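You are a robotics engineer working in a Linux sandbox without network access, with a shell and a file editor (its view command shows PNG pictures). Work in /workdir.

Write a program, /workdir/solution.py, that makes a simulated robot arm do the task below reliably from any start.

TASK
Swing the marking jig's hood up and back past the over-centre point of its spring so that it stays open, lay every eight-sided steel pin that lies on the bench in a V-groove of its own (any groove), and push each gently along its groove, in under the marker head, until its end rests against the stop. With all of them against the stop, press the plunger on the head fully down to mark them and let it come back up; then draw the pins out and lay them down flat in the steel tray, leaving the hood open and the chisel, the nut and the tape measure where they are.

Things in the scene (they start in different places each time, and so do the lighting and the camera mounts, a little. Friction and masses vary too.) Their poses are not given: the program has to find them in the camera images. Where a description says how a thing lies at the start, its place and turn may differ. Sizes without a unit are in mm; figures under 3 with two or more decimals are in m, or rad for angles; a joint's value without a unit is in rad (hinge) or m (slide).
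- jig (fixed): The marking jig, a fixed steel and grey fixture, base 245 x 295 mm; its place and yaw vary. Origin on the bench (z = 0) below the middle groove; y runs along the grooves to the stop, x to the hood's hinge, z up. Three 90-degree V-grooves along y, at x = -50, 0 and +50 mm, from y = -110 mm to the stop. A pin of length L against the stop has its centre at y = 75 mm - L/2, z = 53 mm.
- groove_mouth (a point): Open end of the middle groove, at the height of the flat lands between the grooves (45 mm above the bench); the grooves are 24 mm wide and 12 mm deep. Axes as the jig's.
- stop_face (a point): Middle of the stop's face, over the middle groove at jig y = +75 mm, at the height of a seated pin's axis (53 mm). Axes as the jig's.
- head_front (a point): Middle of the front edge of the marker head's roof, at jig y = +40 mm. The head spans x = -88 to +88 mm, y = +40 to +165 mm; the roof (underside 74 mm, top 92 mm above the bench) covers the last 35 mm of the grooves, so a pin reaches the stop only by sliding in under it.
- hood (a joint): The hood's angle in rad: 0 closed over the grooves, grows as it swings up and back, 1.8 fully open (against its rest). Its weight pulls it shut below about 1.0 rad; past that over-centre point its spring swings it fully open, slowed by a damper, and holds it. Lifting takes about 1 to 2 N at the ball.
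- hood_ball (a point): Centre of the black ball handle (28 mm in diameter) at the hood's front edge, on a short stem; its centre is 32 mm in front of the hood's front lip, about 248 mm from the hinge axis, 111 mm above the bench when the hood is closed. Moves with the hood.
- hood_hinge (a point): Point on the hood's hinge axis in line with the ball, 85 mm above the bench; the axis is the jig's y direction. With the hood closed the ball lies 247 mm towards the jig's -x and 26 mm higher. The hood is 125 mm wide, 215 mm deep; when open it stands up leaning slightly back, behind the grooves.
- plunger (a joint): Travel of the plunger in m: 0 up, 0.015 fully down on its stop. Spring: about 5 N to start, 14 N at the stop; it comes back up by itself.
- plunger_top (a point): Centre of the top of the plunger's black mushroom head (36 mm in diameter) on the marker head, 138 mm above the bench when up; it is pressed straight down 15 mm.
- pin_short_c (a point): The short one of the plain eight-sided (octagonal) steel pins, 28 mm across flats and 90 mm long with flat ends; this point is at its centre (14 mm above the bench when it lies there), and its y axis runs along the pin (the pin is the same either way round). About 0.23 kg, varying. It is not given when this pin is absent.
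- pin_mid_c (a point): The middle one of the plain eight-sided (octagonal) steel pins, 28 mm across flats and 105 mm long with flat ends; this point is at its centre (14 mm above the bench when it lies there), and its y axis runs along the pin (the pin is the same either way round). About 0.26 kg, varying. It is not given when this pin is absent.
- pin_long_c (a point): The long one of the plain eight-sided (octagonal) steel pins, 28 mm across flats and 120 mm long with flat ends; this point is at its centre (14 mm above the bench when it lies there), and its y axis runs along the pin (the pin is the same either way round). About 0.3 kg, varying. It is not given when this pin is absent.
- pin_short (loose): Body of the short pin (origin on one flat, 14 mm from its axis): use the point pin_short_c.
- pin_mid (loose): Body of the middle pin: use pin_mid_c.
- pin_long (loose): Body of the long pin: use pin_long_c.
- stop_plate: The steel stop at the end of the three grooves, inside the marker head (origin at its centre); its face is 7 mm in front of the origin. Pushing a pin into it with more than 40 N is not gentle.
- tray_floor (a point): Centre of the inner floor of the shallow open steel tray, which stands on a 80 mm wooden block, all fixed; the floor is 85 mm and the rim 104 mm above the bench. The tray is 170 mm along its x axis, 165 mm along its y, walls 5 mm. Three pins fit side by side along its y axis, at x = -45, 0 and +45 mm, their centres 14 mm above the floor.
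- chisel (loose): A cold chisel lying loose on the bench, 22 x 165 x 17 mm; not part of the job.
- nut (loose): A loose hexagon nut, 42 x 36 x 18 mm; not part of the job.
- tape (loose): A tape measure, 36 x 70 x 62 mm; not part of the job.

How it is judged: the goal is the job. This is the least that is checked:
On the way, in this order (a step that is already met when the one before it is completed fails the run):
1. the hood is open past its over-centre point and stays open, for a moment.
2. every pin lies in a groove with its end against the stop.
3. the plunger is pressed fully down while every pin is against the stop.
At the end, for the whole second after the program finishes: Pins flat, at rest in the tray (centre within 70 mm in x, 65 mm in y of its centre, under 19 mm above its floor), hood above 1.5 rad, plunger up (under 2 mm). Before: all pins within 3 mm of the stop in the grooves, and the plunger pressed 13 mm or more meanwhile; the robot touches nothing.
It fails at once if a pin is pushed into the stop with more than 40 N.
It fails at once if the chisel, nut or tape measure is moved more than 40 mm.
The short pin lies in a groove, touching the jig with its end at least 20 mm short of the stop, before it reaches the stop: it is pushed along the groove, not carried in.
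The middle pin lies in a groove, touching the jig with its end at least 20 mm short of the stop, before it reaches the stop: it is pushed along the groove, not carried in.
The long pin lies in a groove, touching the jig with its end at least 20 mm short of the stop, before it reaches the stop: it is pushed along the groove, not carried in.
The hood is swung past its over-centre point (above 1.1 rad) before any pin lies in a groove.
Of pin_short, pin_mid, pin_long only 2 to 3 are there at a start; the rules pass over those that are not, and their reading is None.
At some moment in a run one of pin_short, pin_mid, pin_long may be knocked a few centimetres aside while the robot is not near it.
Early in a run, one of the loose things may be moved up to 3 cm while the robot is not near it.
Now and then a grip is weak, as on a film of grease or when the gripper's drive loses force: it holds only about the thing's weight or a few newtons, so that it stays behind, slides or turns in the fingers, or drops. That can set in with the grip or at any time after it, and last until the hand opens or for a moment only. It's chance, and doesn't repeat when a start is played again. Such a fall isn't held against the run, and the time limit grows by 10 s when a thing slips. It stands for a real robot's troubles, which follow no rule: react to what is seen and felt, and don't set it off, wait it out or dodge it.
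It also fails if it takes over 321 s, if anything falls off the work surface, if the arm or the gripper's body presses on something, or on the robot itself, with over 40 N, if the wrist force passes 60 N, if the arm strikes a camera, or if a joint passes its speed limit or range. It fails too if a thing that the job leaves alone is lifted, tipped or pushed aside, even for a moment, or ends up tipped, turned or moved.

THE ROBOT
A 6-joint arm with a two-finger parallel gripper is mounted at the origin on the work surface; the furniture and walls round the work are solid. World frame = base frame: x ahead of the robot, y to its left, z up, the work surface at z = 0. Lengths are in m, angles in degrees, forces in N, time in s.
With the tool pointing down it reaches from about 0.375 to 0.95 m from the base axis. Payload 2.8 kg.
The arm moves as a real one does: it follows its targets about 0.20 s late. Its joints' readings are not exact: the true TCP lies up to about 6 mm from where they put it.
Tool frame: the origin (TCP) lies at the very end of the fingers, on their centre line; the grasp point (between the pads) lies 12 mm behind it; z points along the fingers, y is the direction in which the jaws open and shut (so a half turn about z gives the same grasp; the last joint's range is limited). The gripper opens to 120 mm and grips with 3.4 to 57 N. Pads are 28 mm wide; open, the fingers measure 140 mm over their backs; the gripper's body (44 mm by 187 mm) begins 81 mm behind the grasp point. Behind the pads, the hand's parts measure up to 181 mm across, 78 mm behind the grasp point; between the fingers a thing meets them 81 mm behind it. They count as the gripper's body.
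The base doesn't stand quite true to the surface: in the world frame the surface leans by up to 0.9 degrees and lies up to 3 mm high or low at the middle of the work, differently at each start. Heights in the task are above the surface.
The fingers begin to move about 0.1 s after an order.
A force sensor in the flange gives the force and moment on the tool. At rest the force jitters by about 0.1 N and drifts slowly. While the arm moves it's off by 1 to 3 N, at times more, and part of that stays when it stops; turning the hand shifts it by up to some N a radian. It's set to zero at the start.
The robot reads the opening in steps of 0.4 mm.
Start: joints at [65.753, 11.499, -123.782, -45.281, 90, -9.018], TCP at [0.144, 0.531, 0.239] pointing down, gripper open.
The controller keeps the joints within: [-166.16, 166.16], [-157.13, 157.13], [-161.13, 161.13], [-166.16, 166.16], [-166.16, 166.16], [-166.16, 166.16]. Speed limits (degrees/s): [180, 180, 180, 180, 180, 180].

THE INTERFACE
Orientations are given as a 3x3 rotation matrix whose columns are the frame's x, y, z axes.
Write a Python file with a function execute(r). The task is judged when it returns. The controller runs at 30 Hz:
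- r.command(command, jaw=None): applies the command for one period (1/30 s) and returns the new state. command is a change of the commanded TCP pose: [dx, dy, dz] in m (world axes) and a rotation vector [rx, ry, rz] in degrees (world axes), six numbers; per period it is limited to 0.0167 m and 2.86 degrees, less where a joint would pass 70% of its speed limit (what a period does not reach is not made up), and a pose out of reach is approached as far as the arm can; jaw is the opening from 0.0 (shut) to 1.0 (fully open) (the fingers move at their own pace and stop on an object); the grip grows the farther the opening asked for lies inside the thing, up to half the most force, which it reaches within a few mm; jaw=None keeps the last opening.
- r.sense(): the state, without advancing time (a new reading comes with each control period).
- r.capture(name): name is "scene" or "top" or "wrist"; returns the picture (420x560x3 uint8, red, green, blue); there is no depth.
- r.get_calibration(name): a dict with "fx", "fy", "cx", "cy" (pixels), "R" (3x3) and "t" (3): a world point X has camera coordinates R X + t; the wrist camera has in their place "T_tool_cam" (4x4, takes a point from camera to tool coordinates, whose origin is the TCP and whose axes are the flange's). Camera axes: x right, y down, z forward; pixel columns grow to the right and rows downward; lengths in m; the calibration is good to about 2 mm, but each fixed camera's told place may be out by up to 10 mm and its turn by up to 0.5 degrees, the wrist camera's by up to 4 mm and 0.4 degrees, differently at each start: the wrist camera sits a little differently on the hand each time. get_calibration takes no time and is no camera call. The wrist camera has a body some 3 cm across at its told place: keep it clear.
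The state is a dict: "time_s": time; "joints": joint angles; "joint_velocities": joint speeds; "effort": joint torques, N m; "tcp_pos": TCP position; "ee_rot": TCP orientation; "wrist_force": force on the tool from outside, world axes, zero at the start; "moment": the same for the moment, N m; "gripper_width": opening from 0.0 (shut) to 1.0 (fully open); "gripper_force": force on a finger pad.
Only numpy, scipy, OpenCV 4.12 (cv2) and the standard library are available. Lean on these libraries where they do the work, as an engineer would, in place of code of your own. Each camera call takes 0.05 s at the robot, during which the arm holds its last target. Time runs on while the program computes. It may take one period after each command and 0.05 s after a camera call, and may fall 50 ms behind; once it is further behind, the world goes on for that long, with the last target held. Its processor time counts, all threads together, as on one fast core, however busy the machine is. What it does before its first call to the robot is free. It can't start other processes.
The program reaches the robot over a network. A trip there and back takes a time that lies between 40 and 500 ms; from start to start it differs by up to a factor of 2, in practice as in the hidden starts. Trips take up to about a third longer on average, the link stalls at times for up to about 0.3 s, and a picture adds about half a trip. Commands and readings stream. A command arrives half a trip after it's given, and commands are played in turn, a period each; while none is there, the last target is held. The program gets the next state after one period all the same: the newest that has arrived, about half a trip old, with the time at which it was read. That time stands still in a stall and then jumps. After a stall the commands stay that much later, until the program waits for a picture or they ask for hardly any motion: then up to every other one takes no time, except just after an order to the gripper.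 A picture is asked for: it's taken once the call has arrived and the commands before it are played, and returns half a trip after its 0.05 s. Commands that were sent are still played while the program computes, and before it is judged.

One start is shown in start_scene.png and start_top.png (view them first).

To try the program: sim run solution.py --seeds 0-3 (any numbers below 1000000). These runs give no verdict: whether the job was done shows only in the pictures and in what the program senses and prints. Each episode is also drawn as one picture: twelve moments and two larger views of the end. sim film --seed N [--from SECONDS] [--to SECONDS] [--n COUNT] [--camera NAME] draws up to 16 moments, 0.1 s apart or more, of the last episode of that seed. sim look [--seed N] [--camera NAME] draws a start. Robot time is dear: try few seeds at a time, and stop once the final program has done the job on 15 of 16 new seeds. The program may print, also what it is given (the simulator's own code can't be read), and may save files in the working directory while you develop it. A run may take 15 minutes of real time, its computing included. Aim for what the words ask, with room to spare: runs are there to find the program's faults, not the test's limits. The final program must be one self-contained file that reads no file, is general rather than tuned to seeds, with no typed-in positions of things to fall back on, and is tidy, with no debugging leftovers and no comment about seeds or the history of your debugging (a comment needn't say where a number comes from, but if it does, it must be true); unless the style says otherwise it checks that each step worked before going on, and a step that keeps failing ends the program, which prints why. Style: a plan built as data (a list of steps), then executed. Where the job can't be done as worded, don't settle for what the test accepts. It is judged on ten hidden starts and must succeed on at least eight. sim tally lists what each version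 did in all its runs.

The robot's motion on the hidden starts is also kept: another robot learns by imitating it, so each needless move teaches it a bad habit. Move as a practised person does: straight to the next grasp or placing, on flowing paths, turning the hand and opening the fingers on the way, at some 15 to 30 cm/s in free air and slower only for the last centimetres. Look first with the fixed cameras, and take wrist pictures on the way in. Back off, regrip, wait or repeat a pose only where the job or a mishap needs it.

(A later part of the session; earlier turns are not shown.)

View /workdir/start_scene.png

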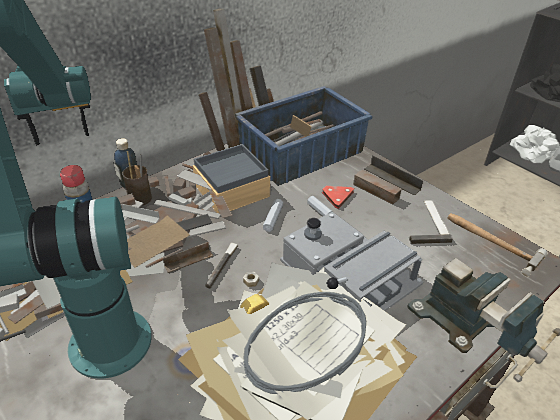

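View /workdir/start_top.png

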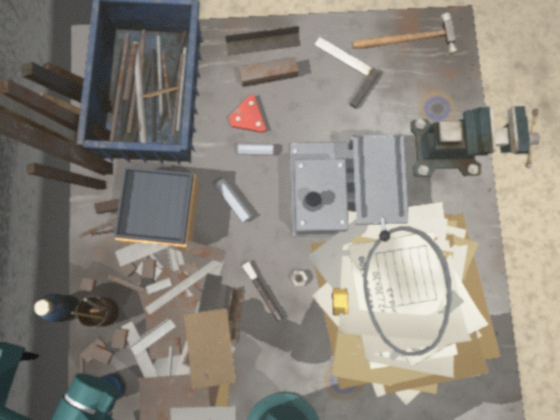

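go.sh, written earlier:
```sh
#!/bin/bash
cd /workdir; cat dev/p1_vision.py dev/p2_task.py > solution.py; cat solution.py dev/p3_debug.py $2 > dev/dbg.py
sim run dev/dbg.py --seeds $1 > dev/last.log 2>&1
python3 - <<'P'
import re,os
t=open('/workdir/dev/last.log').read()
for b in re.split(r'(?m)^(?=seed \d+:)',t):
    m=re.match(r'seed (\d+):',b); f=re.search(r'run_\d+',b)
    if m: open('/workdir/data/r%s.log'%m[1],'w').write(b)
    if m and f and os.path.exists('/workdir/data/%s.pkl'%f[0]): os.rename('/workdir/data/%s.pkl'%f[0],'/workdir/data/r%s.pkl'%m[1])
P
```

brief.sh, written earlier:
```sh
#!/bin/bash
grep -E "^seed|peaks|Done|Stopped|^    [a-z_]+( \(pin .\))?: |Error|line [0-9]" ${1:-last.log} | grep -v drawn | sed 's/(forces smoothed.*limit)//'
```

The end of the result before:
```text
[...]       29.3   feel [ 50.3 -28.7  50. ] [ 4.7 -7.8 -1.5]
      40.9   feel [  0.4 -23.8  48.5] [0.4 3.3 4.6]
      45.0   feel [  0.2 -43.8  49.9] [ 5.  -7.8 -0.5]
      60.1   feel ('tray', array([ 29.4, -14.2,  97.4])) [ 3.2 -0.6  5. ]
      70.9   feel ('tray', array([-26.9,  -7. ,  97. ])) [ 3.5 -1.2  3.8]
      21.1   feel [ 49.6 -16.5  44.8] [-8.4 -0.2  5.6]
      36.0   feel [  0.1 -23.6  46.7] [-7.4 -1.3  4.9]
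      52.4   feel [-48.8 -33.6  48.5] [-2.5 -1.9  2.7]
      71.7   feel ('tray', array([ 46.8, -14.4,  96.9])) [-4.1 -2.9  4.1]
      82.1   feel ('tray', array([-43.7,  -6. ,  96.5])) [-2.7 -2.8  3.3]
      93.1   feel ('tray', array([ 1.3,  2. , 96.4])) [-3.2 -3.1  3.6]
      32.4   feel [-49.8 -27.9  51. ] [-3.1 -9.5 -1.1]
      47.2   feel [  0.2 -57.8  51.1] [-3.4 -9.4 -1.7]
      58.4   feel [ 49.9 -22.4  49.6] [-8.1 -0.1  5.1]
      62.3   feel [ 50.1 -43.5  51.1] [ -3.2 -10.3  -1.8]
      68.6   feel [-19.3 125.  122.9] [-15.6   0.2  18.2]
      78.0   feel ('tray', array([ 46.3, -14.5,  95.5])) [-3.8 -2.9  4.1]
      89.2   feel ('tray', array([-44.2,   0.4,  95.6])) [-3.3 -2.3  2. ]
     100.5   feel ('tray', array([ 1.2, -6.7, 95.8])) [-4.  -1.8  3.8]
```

```bash
cd /workdir/dev && cat > e3.py <<'E'
from ed import *
v('''def best_sighting(''','''def lighter(view, poses, length):
    """For each pose, whether a pin's top flat there is lighter than the ground on both sides, as real pins are."""
    points = np.array([(x * length, y, z) for y, z in mm((0, 14), (22, 0), (-22, 0)) for x in np.linspace(-0.4, 0.4, 7)])
    top, left, right = np.split(view.brightness.take(view.pixel(view.project(apply_each(poses, points)))), 3, axis=1)
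    return np.median(top - np.maximum(left, right), 1) > 0.06


def best_sighting(''')
E
python3 e3.py; cat > t9.py <<'E'
exec(open('p1_vision.py').read()+open('p2_task.py').read())
import pickle,time
for seed in (14,8,1,13,31,7,3):
    L=pickle.load(open('../data/r%s.pkl'%seed,'rb')); P=L['pics']; J=None; done=set()
    for i,cam,n,l,T in L['ev']:
        if n=='OPEN_JIG': J=T
        if n=='OPEN_JIG' or (seed==3 and i in (10,11) and i not in done):
            done.add(i)
            s=P[i][3]; w=s['gripper_width']*.12
            hand=pose(s['tcp_pos'],s['ee_rot']); v=View(P[i][1],P[i][2],cam)
            for b in hand_boxes(w): v.cover(apply(hand,box_corners(b)))
            if w<.033: v.cover(apply(hand,box_corners(mm((-62,-15,-20),(62,15,10)))))
            r=find_pins_in_grooves(v,J,GROOVES,PIN_LENGTHS)
            print(seed,i,'hand x %.0f'%(local(J,hand[:3,3])[0]*1e3),' | '.join('x%.0f tail %.0f L%.0f %.2f %s'%(local(J,s.pose[:3,3])[0]*1e3,(local(J,s.pose[:3,3])[1]-s.length/2)*1e3,s.length*1e3,s.score,lighter(v,s.pose[None],s.length)[0]) for s in r))
E
python3 t9.py
```

```text
14 7 hand x -50 x49 tail -112 L120 0.60 True | x1 tail -112 L120 0.54 True | x-51 tail -112 L105 0.40 False
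14 9 hand x 0 x-1 tail -110 L90 0.37 False | x51 tail -110 L105 0.33 True | x-50 tail -19 L90 0.22 False | x-49 tail -110 L105 0.20 False
14 11 hand x 50 x-50 tail -19 L90 0.42 False | x0 tail -45 L120 0.38 False | x49 tail -119 L90 0.20 True | x-51 tail -124 L105 0.14 False
8 5 hand x 2 x51 tail -110 L105 0.38 True | x-1 tail -112 L105 0.24 False | x-51 tail -120 L120 -0.02 False
8 7 hand x -50 x0 tail -44 L90 0.53 True | x49 tail -110 L90 0.32 True | x-51 tail -110 L120 -0.02 False
8 9 hand x 50 x1 tail -110 L105 0.40 False | x-50 tail -16 L90 0.39 False | x49 tail -109 L90 0.22 False | x-50 tail -121 L105 0.11 False
1 7 hand x 1 x51 tail -112 L90 0.56 True | x-1 tail -123 L105 0.20 True | x-50 tail -112 L120 0.09 False
1 9 hand x -49 x-0 tail -19 L90 0.74 True | x1 tail -109 L120 0.62 True | x49 tail -110 L105 0.51 True | x-50 tail -110 L120 0.28 False
13 7 hand x 50 x49 tail -109 L120 0.22 True | x1 tail -117 L120 0.14 True | x-51 tail -108 L90 0.07 False
13 9 hand x 0 x50 tail -18 L90 0.72 True | x51 tail -111 L105 0.54 True | x-1 tail -110 L90 0.26 False | x-49 tail -100 L90 0.23 False
31 5 hand x 50 x1 tail -109 L120 0.47 True | x49 tail -117 L90 0.44 True | x-51 tail -108 L105 0.32 False
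31 7 hand x 1 x50 tail -18 L90 0.70 True | x-1 tail -118 L105 0.37 False | x-50 tail -109 L90 0.25 False
31 9 hand x -48 x-0 tail -33 L90 0.72 True | x49 tail -17 L90 0.62 True | x49 tail -119 L105 0.34 True | x-51 tail -110 L105 0.27 False
7 7 hand x -51 x1 tail -110 L105 0.60 True | x49 tail -110 L120 0.54 True | x-49 tail -59 L90 0.03 False
7 9 hand x -0 x51 tail -109 L120 0.50 True | x-1 tail -109 L90 0.43 False | x-50 tail -36 L90 0.05 False
7 11 hand x 50 x-50 tail -16 L90 0.62 True | x-0 tail -117 L120 0.52 True | x48 tail -109 L90 0.40 False
3 5 hand x 51 x48 tail -109 L105 0.34 True | x1 tail -109 L120 0.19 False | x-51 tail -117 L90 -0.05 False
3 7 hand x -48 x49 tail -110 L90 0.58 True | x1 tail -111 L105 0.54 True | x-51 tail -110 L90 -0.04 False
3 9 hand x 2 x50 tail -19 L90 0.64 True | x50 tail -112 L120 0.58 True | x-50 tail -46 L90 0.39 False | x0 tail -112 L90 0.23 False
3 10 hand x -24 x-50 tail -45 L90 0.78 False | x-0 tail -68 L105 0.74 True | x51 tail -113 L90 0.63 True
3 11 hand x 1 x-49 tail -46 L105 0.43 False | x1 tail -70 L120 0.36 True | x50 tail -20 L90 0.30 True
```

```bash
cd /workdir/dev && cat > e4.py <<'E'
from ed import *
v.block('def lighter(','def best_sighting(','''def stands_out(view, T, length):
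    """Whether a pin's top flat there is lighter than the ground on both sides, as a bare pin's is."""
    points = np.array([(x * length, y, z) for y, z in mm((0, 14), (22, 0), (-22, 0)) for x in np.linspace(-0.4, 0.4, 7)])
    top, left, right = view.brightness.take(view.pixel(view.project(apply(T, points)))).reshape(3, -1)
    return np.median(top - np.maximum(left, right)) > 0.06


''')
v('count=4, tilted=False):','count=4, fallen=False):')
v('''    """Sightings of separate pins lying near centre, best first; possible(poses, length) rules poses out."""
    shifts = nudges(span(27, 3), pitch=span(40, 8) if tilted else (0,))
    depths = span(12, 4) * MM if tilted else span(6, 3) * MM''','''    """Sightings of separate pins lying near centre, best first; possible(poses, length) rules poses out.

    A fallen pin may lie tilted, and among things that have edges like its own.
    """
    shifts = nudges(span(27, 3), pitch=span(40, 8) if fallen else (0,))
    depths = (span(12, 4) if fallen else span(6, 3)) * MM''')
v('''            ray = local(T, view.eye)
''','''            if fallen and not stands_out(view, T, lengths[0]):
                continue
            ray = local(T, view.eye)
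''')
v('if tilted else (4, 4, 3, 0.3','if fallen else (4, 4, 3, 0.3')
v('if possible(T[None], length)[0]:','if possible(T[None], length)[0] and (not fallen or stands_out(views[-1], T, length)):')
v('''ROOF_BOX = mm((-88, 40, 74), (88, 165, 92))
''','''ROOF_BOX = mm((-88, 40, 74), (88, 165, 92))
MOUTH_BOX = mm((-74, -111, 33), (74, -109, 45))
''')
t('''            view = self.arm.look()
            sightings = find_pins_in''','''            view = self.arm.look()
            view.cover(apply(scene.jig, box_corners(MOUTH_BOX)))  # a groove's mouth looks like a pin's end
            sightings = find_pins_in''')
t('count=4, tilted=True)','count=4, fallen=True)')
t('''        scene, lengths = self.scene, self.lengths_for(pin)
        places = [''','''        scene, lengths = self.scene, [pin.length] if pin.seen_whole else self.lengths_for(pin)
        places = [''')
t('''            for score, pin.pose, pin.length in separate(sightings)[:2]:
                if score > CLEARLY_SEEN - 0.1 and self.look_closely(pin, view):
                    return
''','''            sightings = [s._replace(score=s.score - 0.15 * sum(distance(s.pose, T) < 0.02 for T in pin.misses))
                         for s in sightings]
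            for score, pin.pose, pin.length in separate(sightings)[:2]:
                if score > CLEARLY_SEEN - 0.1 and (scene.groove_of(pin) is not None or self.look_closely(pin, view)):
                    pin.known = "exactly"
                    return
''')
t.block('        resting, groove = scene.resting(pin)','    # ---- handling pins','''        resting = scene.resting(pin)
        if pin.known == "covered":
            sightings, enough = find_pins([*self.low_views, view], centre, 0.02, lengths, resting, 3), 0
        else:
            sightings, enough = find_pins([*earlier, view], centre, 0.02, lengths, resting, 2, bool(earlier)), CLEARLY_SEEN
            if not earlier and all(sighting.score < enough for sighting in sightings):
                sightings = find_pins([view], centre, 0.1, lengths, resting, 3)
        if not sightings or sightings[0].score < enough:
            return False
        _, pin.pose, pin.length = sightings[0]
        ray, excess = view.eye - pin.pose[:3, 3], local(scene.jig, pin.pose[:3, 3])[2] - PIN_RADIUS
        if excess < 0.009 and abs(pin.pose[2, 0]) < 0.05:  # the bench tells the height better than a picture does
            pin.pose = shifted(pin.pose, -0.65 * excess * ray / ray[2])
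        if pin.known != "covered":
            pin.known, pin.seen_whole = "exactly", True
        return True

''')
t('''        arm.settle()
        self.close_fingers(FIRM_GRIP, 15)
''','''        arm.settle()
        pin.misses.append(pin.pose)
        self.close_fingers(FIRM_GRIP, 15)
        pin.misses.clear()
''')
t('''    view: View = None''','''    misses: list = field(default_factory=list)  # poses at which the fingers did not get hold of it
    view: View = None''')
v('import dataclass','import dataclass, field')
t('TIP_BELOW_AXIS = 4 * MM','TIP_BELOW_AXIS = 5 * MM')
t('PIN_RADIUS - 0.004 - lowest_corner','PIN_RADIUS - 0.003 - lowest_corner')
t('too_high = depth < 0.002','too_high = depth < 0.003')
t('''        if self.opening < 25 * MM or self.slack > 4:
            raise''','''        if not self.holding:
            raise''')
t('''    def send(self''','''    @property
    def holding(self):
        return 24 * MM < self.opening < 33 * MM and self.slack < 5

    def send(self''')
t('''                if arm.opening < 25 * MM or arm.opening > 33 * MM:''','''                if not arm.holding:''')
E
python3 e4.py; sed -i 's/^DROPS=\[\]/DROPS=eval(open("\/workdir\/dev\/drops.txt").read())/' drop.py; echo '[0.0334,None,1.5,None,2.2,None,0.5,None,2.3,None,3.3]' > drops.txt; ./go.sh 8,9 dev/drop.py; ./brief.sh; grep DROP last.log
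```

```text
seed 8: ran (84.6 s, 11.62 s of it while the program computed)
  peaks : {'wrist_N': 16.4, 'joint_speed': 0.47}
    lay_in_groove (pin 1): it slipped from the fingers.
    lay_in_groove (pin 3): it slipped from the fingers.
    take (pin 3): there is no clear way for the hand.
    take (pin 3): there is no clear way for the hand.
    take (pin 3): there is no clear way for the hand.
    take (pin 3): there is no clear way for the hand.
    take (pin 3): there is no clear way for the hand.
    Stopped: this step failed 5 times.
seed 9: ran (162.0 s, 11.33 s of it while the program computed)
  peaks : {'wrist_N': 30.33, 'joint_speed': 0.42}
    lay_in_groove (pin 1): it slipped from the fingers.
    lay_in_groove (pin 2): it slipped from the fingers.
    lay_in_groove (pin 3): it slipped from the fingers.
    lay_in_tray (pin 1): it slipped from the fingers.
    lay_in_tray (pin 3): it slipped from the fingers.
    Done: 3 pins marked and laid in the tray.
      16.0 DROP [-112.1  256.4   10.6]
      46.7 DROP [109.4 181.4 129. ]
      15.3 DROP [ -7.8 238.3   9.1]
      95.9 DROP [  9.3  37.5 168.6]
     120.8 DROP [50.4 11.5 47.8]
     146.4 DROP [  5.1 149.8 170.2]
```

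```bash
cd /workdir/dev && cut -c1-190 ../data/r8.log | grep -v "held\|route" | tail -n +30 | head -40; python3 show.py 8 44 99
```

View /workdir/pics/z.png

```bash
cd /workdir/dev && cut -c1-190 ../data/r9.log | grep -v "held\|route" | tail -n +10
```

```text
      30.9 take done (1,)
      33.8   grip [  0.7  -0.2  -8.6 -10.4  -1.5   0.1]
      33.8   align OPEN_JIG [ 562.2 -162.9   -3.2   -0.6    0.1    4.7] 0.58 cpu 0.07
      35.8   feel [-49.5 -30.9  48.5] [-0.   8.9  6.4]
      36.1 lay_in_groove done (1,)
      39.7   feel [-49.7 -57.5  50.2] [ 3.5 -1.4 -1.6]
      39.7 push_to_stop done (1,)
      39.7   grasp (array([ -8.,   0.,  -5.,   0.,   0., 180.]), np.float64(0.042)) cpu 0.01
      42.8   align CRATE [642.5 205.9  -8.9  -0.7   0.1  -3.5] 0.06 cpu 0.26
      42.8   pins 1 0.84 [685.3 127.    9.1   0.1  -0.1  38. ] 105 cpu 0.06
      42.8   grasp (array([  0., -12.,  -5.,   0.,   0., 180.]), np.float64(0.066)) cpu 0.02
      45.2 take done (2,)
      46.7 DROP [109.4 181.4 129. ]
    lay_in_groove (pin 3): it slipped from the fingers.
      48.9   pins 1 0.18 [ 562.6 -183.    50.2   -0.6   -0.6  -85.3] 105 cpu 0.28
      48.9   pins 1 0.21 [777.9 -73.2  10.   -0.8   9.1  76.8] 105 cpu 1.58
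      48.9   pins 1 0.37 [ 525.1 -178.8   87.5   -4.9   -5.9   93.3] 105; 0.02 [ 612.6 -165.7   88.6    0.4  -22.5   96.7] 105 cpu 0.93
      48.9   pins 1 -0.10 [ 562.9 -184.5   61.9   -2.8   15.4   96.6] 105; -0.20 [ 522.6 -200.3   70.3    0.4  -16.6   95. ] 105 cpu 0.88
      48.9   pins 1 0.01 [ 562.  -187.6   47.2   -5.6    1.3   95. ] 105 cpu 1.09
      48.9   pins 1 0.32 [ 522.9 -177.    87.4    3.1   -6.5   93.9] 105; 0.11 [ 563.7 -188.    72.3   -1.9   -7.5   96. ] 105 cpu 0.94
      52.0   pins 1 -0.13 [554.8 195.8  86.4  -1.5 -16.  177.4] 105 cpu 0.90
      52.0   pins 1 0.34 [573.4  14.3  44.2  -4.8  -9.6   6.2] 105 cpu 0.92
      52.0   pins 1 0.34 [524.2   6.8  21.9  -3.    0.7   4.9] 105 cpu 0.90
      52.0   pins 1 -0.12 [550.5 208.   72.9  -2.9   0.8 176.9] 105 cpu 0.90
      55.2   pins 1 0.17 [ 563.3 -156.1   49.6   -0.2   -0.6  -85.2] 105 cpu 0.12
      55.2   pins 1 -0.09 [ 598.4 -171.    88.5    0.3  -23.8   96.8] 105 cpu 0.97
      55.2   pins 1 0.26 [ 619.8 -240.7   51.9   -4.1   -2.3   95.3] 105; 0.00 [ 559.2 -188.    67.1   -2.6  -15.    95.3] 105 cpu 0.96
      55.2   pins 1 -0.02 [ 558.3 -183.4   48.1   -1.5    0.    96.1] 105 cpu 0.91
      55.2   pins 1 0.12 [ 608.5 -174.7   75.1    3.3   -7.7   97.4] 105; 0.11 [ 568.2 -188.7   72.6    2.5  -15.6   95.8] 105 cpu 0.83
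      59.0   pins 1 0.00 [419.4 299.9   9.9   0.6  -1.1 106. ] 105 cpu 1.04
      59.0   pins 1 -0.03 [621.5 305.9 105.   -0.4   0.2  87.4] 105 cpu 0.57
      59.0   pins 1 0.01 [634.6 261.6  65.1  -3.3   7.9  87.3] 105 cpu 0.68
      59.0   pins 1 0.00 [640.8 258.1  41.2  -0.3   8.1  87.4] 105; -0.06 [422.5 304.6  24.1  -0.3  32.1 104.1] 105 cpu 0.73
      59.0   pins 1 0.13 [626.4 264.6  86.9  -2.7   7.7  85.4] 105; -0.03 [516.7 340.8  88.5   2.3   1.5 177.6] 105 cpu 0.63
      62.1   pins 1 0.01 [360.7 -77.4  13.2   0.5   8.3   8.9] 105 cpu 1.26
      62.1   pins 1 0.23 [509.7  -9.3  97.5   3.9  -8.7   1.4] 105 cpu 0.73
      65.9   pins 1 0.55 [776.7 -77.   13.2  -0.6   9.3  76.6] 105 cpu 0.98
      65.9   pins 1 -0.10 [590.5 192.7  87.4   0.1 -14.5   0.7] 105 cpu 0.81
      65.9   grasp (array([  0.,   0.,  -5.,   0.,   0., 180.]), np.float64(0.042)) cpu 0.00
      68.9   pins 2 0.64 [779.  -77.7   8.7   0.9   0.5  81.1] 105 cpu 0.32
```

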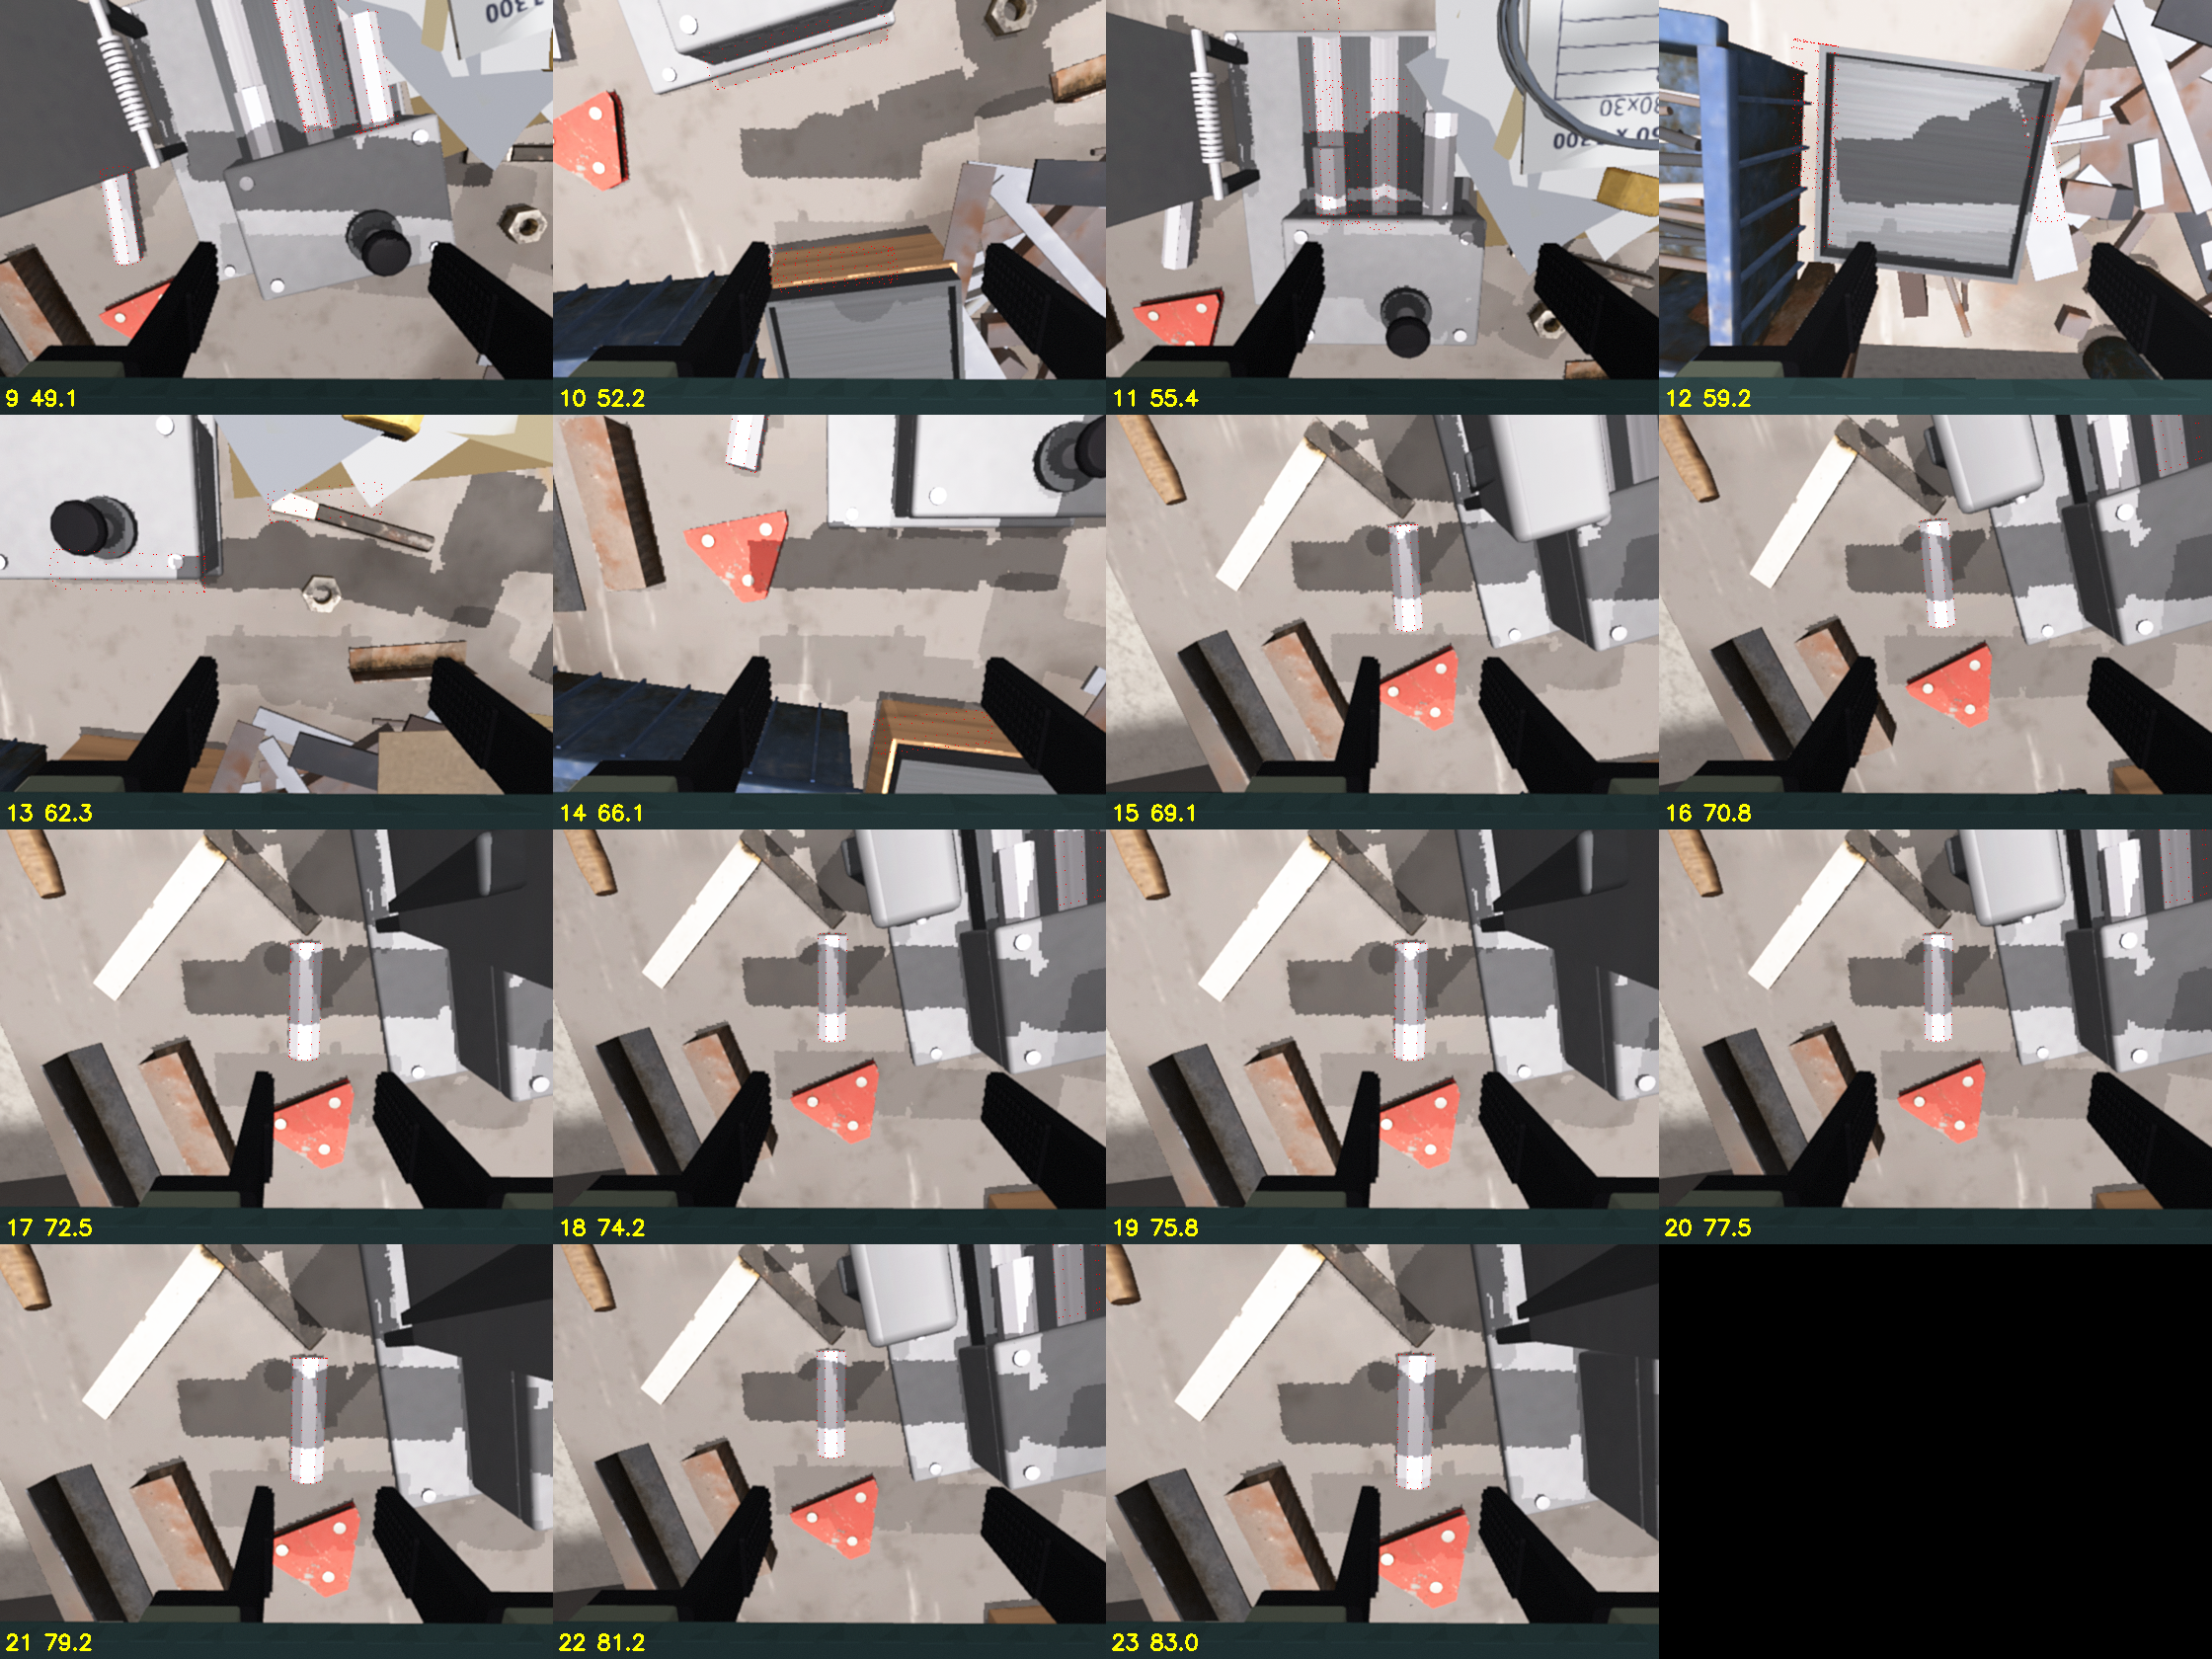

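```text
       4.7 survey_jig done ()
      10.3   hood 1.52
      10.3 open_hood done ()
      10.3   grasp (array([  0.,  -6.,  -5.,  -5.,   0., 180.]), np.float64(0.054)) cpu 0.04
      12.9   pins 1 0.84 [534.6  34.1  10.3   0.1  -0.2 168.3] 90 cpu 0.30
      12.9   grasp (array([  0.,  -6.,  -5.,  -5.,   0., 180.]), np.float64(0.054)) cpu 0.05
      15.3 take done (0,)
      15.3 DROP [ -7.8 238.3   9.1]
    lay_in_groove (pin 1): it slipped from the fingers.
      18.1   pins 1 0.88 [533.3  39.    6.5   0.9  -6.3 168.4] 90 cpu 1.66
      18.1   grasp (array([  0.,  -6.,  -5.,  -5.,   0., 180.]), np.float64(0.054)) cpu 0.04
      20.1   pins 2 0.89 [533.4  39.    6.8   2.   -4.9 168.1] 90 cpu 0.47
      20.1 search done 
      20.1   grasp (array([  0.,   0.,  -5.,  -5.,   0., 180.]), np.float64(0.042)) cpu 0.01
      22.5 take done (0,)
      25.2   grip [ 0.6 -0.1 -9.3  6.1  3.6  0.1]
      25.2   align OPEN_JIG [ 564.  -196.9   -2.3    0.1    0.6    4.5] 0.51 cpu 0.06
      28.2   feel [ 50.7 -15.4  44.6] [-8.   1.5  3.5]
      28.5 lay_in_groove done (0,)
      32.4   feel [ 50.  -27.7  50.3] [-2.8 -7.9 -2.7]
      32.4 push_to_stop done (0,)
      32.4   grasp (array([  0.,   0.,  -5.,   0.,   0., 180.]), np.float64(0.042)) cpu 0.01
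      35.4   pins 1 0.91 [472.  120.1   9.    0.   -0.1  44.3] 120 cpu 0.33
      35.4   grasp (array([  0.,   0.,  -5.,   0.,   0., 180.]), np.float64(0.042)) cpu 0.01
      37.7 take done (1,)
    lay_in_groove (pin 2): it slipped from the fingers.
      40.9   pins 1 0.27 [590.1  86.4  28.8  -0.2   0.9 160.4] 120 cpu 1.44
      40.9   pins 1 0.05 [425.8 310.7  56.3  -0.5  31.7  96.9] 120 cpu 1.18
      40.9   pins 1 0.45 [596.1  82.9  38.    1.5   8.2 152.3] 120; 0.00 [449.9 176.4  42.5  -1.5 -40.   45.7] 120 cpu 0.85
      40.9   pins 1 0.10 [432.8 292.7  90.4   0.8   7.3  92.3] 120 cpu 1.00
      40.9   grasp (array([  0.,  -0.,  -5.,   0.,   0., 180.]), np.float64(0.038)) cpu 0.00
      44.5   pins 2 0.47 [594.1  90.1  30.6   7.   -1.6 154.2] 105 cpu 0.40
      46.0   pins 1 0.61 [583.1  94.6  29.3  -2.4  -1.5 154.3] 120; 0.60 [418.9 163.    5.    1.2   0.2  44. ] 120 cpu 1.10
      46.0   pins 1 0.53 [580.8  92.4  39.3   6.   -0.4 154.1] 120 cpu 0.91
      46.0   grasp (array([  0.,  12.,  -4.,  10.,   0., 180.]), np.float64(0.062)) cpu 0.25
      48.5   pins 2 0.42 [590.7  92.2  27.7  -6.9  -0.2 154.1] 105 cpu 0.31
      48.5   grasp (array([  0.,  -0.,  -5.,   0.,   0., 180.]), np.float64(0.042)) cpu 0.00
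      54.0   pins 1 0.37 [ 570.3 -246.7   50.4   -1.2    0.1  -85.5] 120; -0.04 [ 515.3 -218.8   51.3   -0.7    0.1  -85.5] 120 cpu 0.11
      54.0   pins 1 0.33 [ 648.8 -244.9   21.1    2.7   -0.8   95. ] 120 cpu 1.08
      54.0   pins 1 0.36 [ 638.  -237.8   63.5    5.7    8.2   92.8] 120 cpu 0.91
      54.0   pins 1 0.48 [ 573.  -246.4   49.2    2.6    0.8   94.9] 120; 0.35 [ 642.7 -239.6   49.3    1.7   -0.6   95.5] 120 cpu 1.04
      54.0   pins 1 0.51 [ 561.2 -216.7   77.2    2.2  -17.2   93.4] 120; 0.20 [ 684.2 -231.5   77.8    4.3   16.6  101.6] 120 cpu 0.94
      54.0   grasp (array([ -0.,   0.,  -5.,   0.,   0., 180.]), np.float64(0.038)) cpu 0.00
      56.2   pins 2 0.47 [ 565.3 -219.6   82.7   -1.   -24.4   93.6] 120 cpu 0.45
      59.4   pins 1 0.22 [424.8 277.8  17.9  -3.    6.9  98.6] 120 cpu 0.86
      59.4   pins 1 0.36 [506.6 370.6  95.3  -0.7   7.9   5.6] 120 cpu 0.63
      62.8   pins 1 0.23 [423.  141.5  21.3  -3.1 -14.9  30.2] 120 cpu 1.38
      62.8   pins 1 0.29 [507.5 -51.1 102.   -0.4  -8.7  10.3] 120; 0.11 [584.5 -46.6  96.4  -0.4   0.3   3.5] 120 cpu 1.17
      62.8   pins 1 0.02 [430.  156.7  27.5  -0.2  -9.4  59.1] 120 cpu 1.15
      62.8   pins 1 0.20 [519.2 -44.5  95.5  -0.7   1.5   5. ] 120 cpu 1.16
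      66.8   pins 1 0.40 [607.5  75.4  43.7  -1.8  15.5 147.1] 120 cpu 0.64
      66.8   grasp (array([  0.,   0.,  -5.,   0.,   0., 180.]), np.float64(0.038)) cpu 0.00
      73.4   pins 2 0.64 [424.7 162.5  11.5   0.1   0.5  44.2] 120 cpu 1.14
      73.4 search done 
      73.4   grasp (array([  0.,   0.,  -5.,   0.,   0., 180.]), np.float64(0.06)) cpu 0.00
      77.0   pins 3 0.53 [424.5 162.6  11.4   0.2   0.6  44.4] 120 cpu 0.34
      77.0   grasp (array([  0.,  -0.,  -5.,   0.,   0., 180.]), np.float64(0.06)) cpu 0.00
      79.4 take done (1,)
      82.4   grip [ 0.4 -0.1 -5.3 -0.3 -0.   0.1]
      82.4   align OPEN_JIG [ 564.1 -195.9   -2.8    0.2    0.3    4.5] 0.61 cpu 0.05
      84.6   feel [-50.  -31.2  49. ] [-10.5   1.4   4.6]
      84.9 lay_in_groove done (1,)
      88.6   feel [-49.9 -58.3  50.5] [-3.2 -8.9 -2.5]
      88.6 push_to_stop done (1,)
      88.6   grasp (array([ -0.,  -0.,  -5.,   0.,   0., 180.]), np.float64(0.042)) cpu 0.00
      91.5   pins 1 0.77 [593.9  91.2   9.2   0.   -0.1 154.3] 105 cpu 0.13
      91.5   grasp (array([  0.,   0.,  -5.,   0.,   0., 180.]), np.float64(0.042)) cpu 0.01
      93.7 take done (2,)
      95.9 DROP [  9.3  37.5 168.6]
    lay_in_groove (pin 3): it slipped from the fingers.
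      98.6   pins 1 0.33 [ 570.9 -256.4   50.    -0.6    0.2  -85.5] 105 cpu 0.10
      98.6   pins 1 0.32 [ 647.7 -252.6   27.    -1.    -7.7   94.5] 105 cpu 2.02
      98.6   pins 1 0.20 [ 677.8 -239.6   89.9   -3.6   -8.5  108.4] 105; 0.14 [ 536.2 -186.8   89.4    3.8   -8.   177. ] 105 cpu 0.91
      98.6   pins 1 0.73 [ 588.1 -219.8   53.5   -0.7   -5.2  103.1] 105; 0.55 [ 641.2 -250.2   58.4   -1.     7.7   95.1] 105 cpu 0.78
      98.6   grasp (array([  0., -30.,  -5.,   0.,   0., 180.]), np.float64(0.09799999999999999)) cpu 0.14
     100.9   pins 2 0.62 [ 588.4 -221.3   53.3   -0.    -1.7  102.7] 105 cpu 0.43
     100.9 search done 
     100.9   grasp (array([-12.,   0.,  -5.,   0.,   0., 180.]), np.float64(0.038)) cpu 0.09
     103.4 take done (2,)
     104.7   grip [-12.5  -0.1  -8.2  -0.7   1.4  -0.1]
     104.7   align OPEN_JIG [ 563.5 -196.3   -1.7    0.2    0.2    4.5] 0.54 cpu 0.06
     107.5   feel [  0.6 -36.5  44.4] [-8.2  0.7  2.6]
     107.8 lay_in_groove done (2,)
     111.5   feel [  0.1 -43.   50.3] [-3.2 -7.2 -2.6]
     111.5 push_to_stop done (2,)
     114.7   feel [-19.4 124.7 135.5] [-7.3  1.1  4.3]
     117.2   feel [-19.4 124.5 120.6] [-18.5   3.9  19.4]
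     117.3 mark done ()
     117.3   grasp (array([16.,  0., -5., -0.,  0.,  0.]), np.float64(0.038)) cpu 0.01
     120.3 take done (0,)
     120.3 draw_out done (0,)
     120.8 DROP [50.4 11.5 47.8]
    lay_in_tray (pin 1): it slipped from the fingers.
     121.5 draw_out done (0,)
     125.0   grip [-27.1  -0.1  19.   -0.5  33.7  -0.2]
     125.0   align TRAY [529.4 323.7  -4.2  -0.1   1.    7.2] 0.69 cpu 0.12
     128.2   feel ('tray', array([ 45.9, -33.1,  98.8])) [-5.  -0.4  3.1]
     128.4 lay_in_tray done (0,)
     128.4   grasp (array([ 0.,  0., -5., -0.,  0.,  0.]), np.float64(0.038)) cpu 0.01
     132.6 take done (1,)
     132.6 draw_out done (1,)
     136.6   grip [ 0.5  0.2 -4.1 -1.4 -0.2 -0.1]
     139.6   feel ('tray', array([-44. ,   0.4,  92.8])) [-5.1 -0.1  1. ]
     139.9 lay_in_tray done (1,)
     139.9   grasp (array([ 8.,  0., -5.,  0.,  0., -0.]), np.float64(0.038)) cpu 0.01
     144.2 take done (2,)
     144.2 draw_out done (2,)
     146.4 DROP [  5.1 149.8 170.2]
    lay_in_tray (pin 3): it slipped from the fingers.
     148.5   pins 1 0.86 [507.9  43.4  12.1   4.2  -0.3  94.9] 105 cpu 1.93
     148.5   grasp (array([ -0.,   0.,  -5.,   0.,   0., 180.]), np.float64(0.042)) cpu 0.00
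     150.3   pins 2 0.85 [507.7  43.5  10.4   2.8   0.1  95. ] 105 cpu 0.33
     150.3 search done 
     150.3   grasp (array([ -0.,   0.,  -5.,   0.,   0., 180.]), np.float64(0.042)) cpu 0.00
     152.9 take done (2,)
     152.9 draw_out done (2,)
     155.3   grip [-1.5 -0.1 -4.7  1.1  0.  -0. ]
     158.2   feel ('tray', array([ 1.2, -1.6, 93.2])) [-4.9 -0.2  1.9]
     158.5 lay_in_tray done (2,)
     159.9   align pin [577.5 330.   94.3  -1.   -0.4 -82.7] 0.90 cpu 0.12
     159.9   align pin [488.8 317.   96.2  -1.    1.7 -83.2] 0.79 cpu 0.03
     159.9   align pin [533.3 323.9  95.1  -1.   -0.5 -82.9] 0.91 cpu 0.02
     159.9   hood 1.8
     159.9 inspect done ()
    Done: 3 pins marked and laid in the tray.
seed 8 drawn, picture: /workdir/pics/film_90_8.png
seed 9 drawn, picture: /workdir/pics/film_90_9.png
2 run
```

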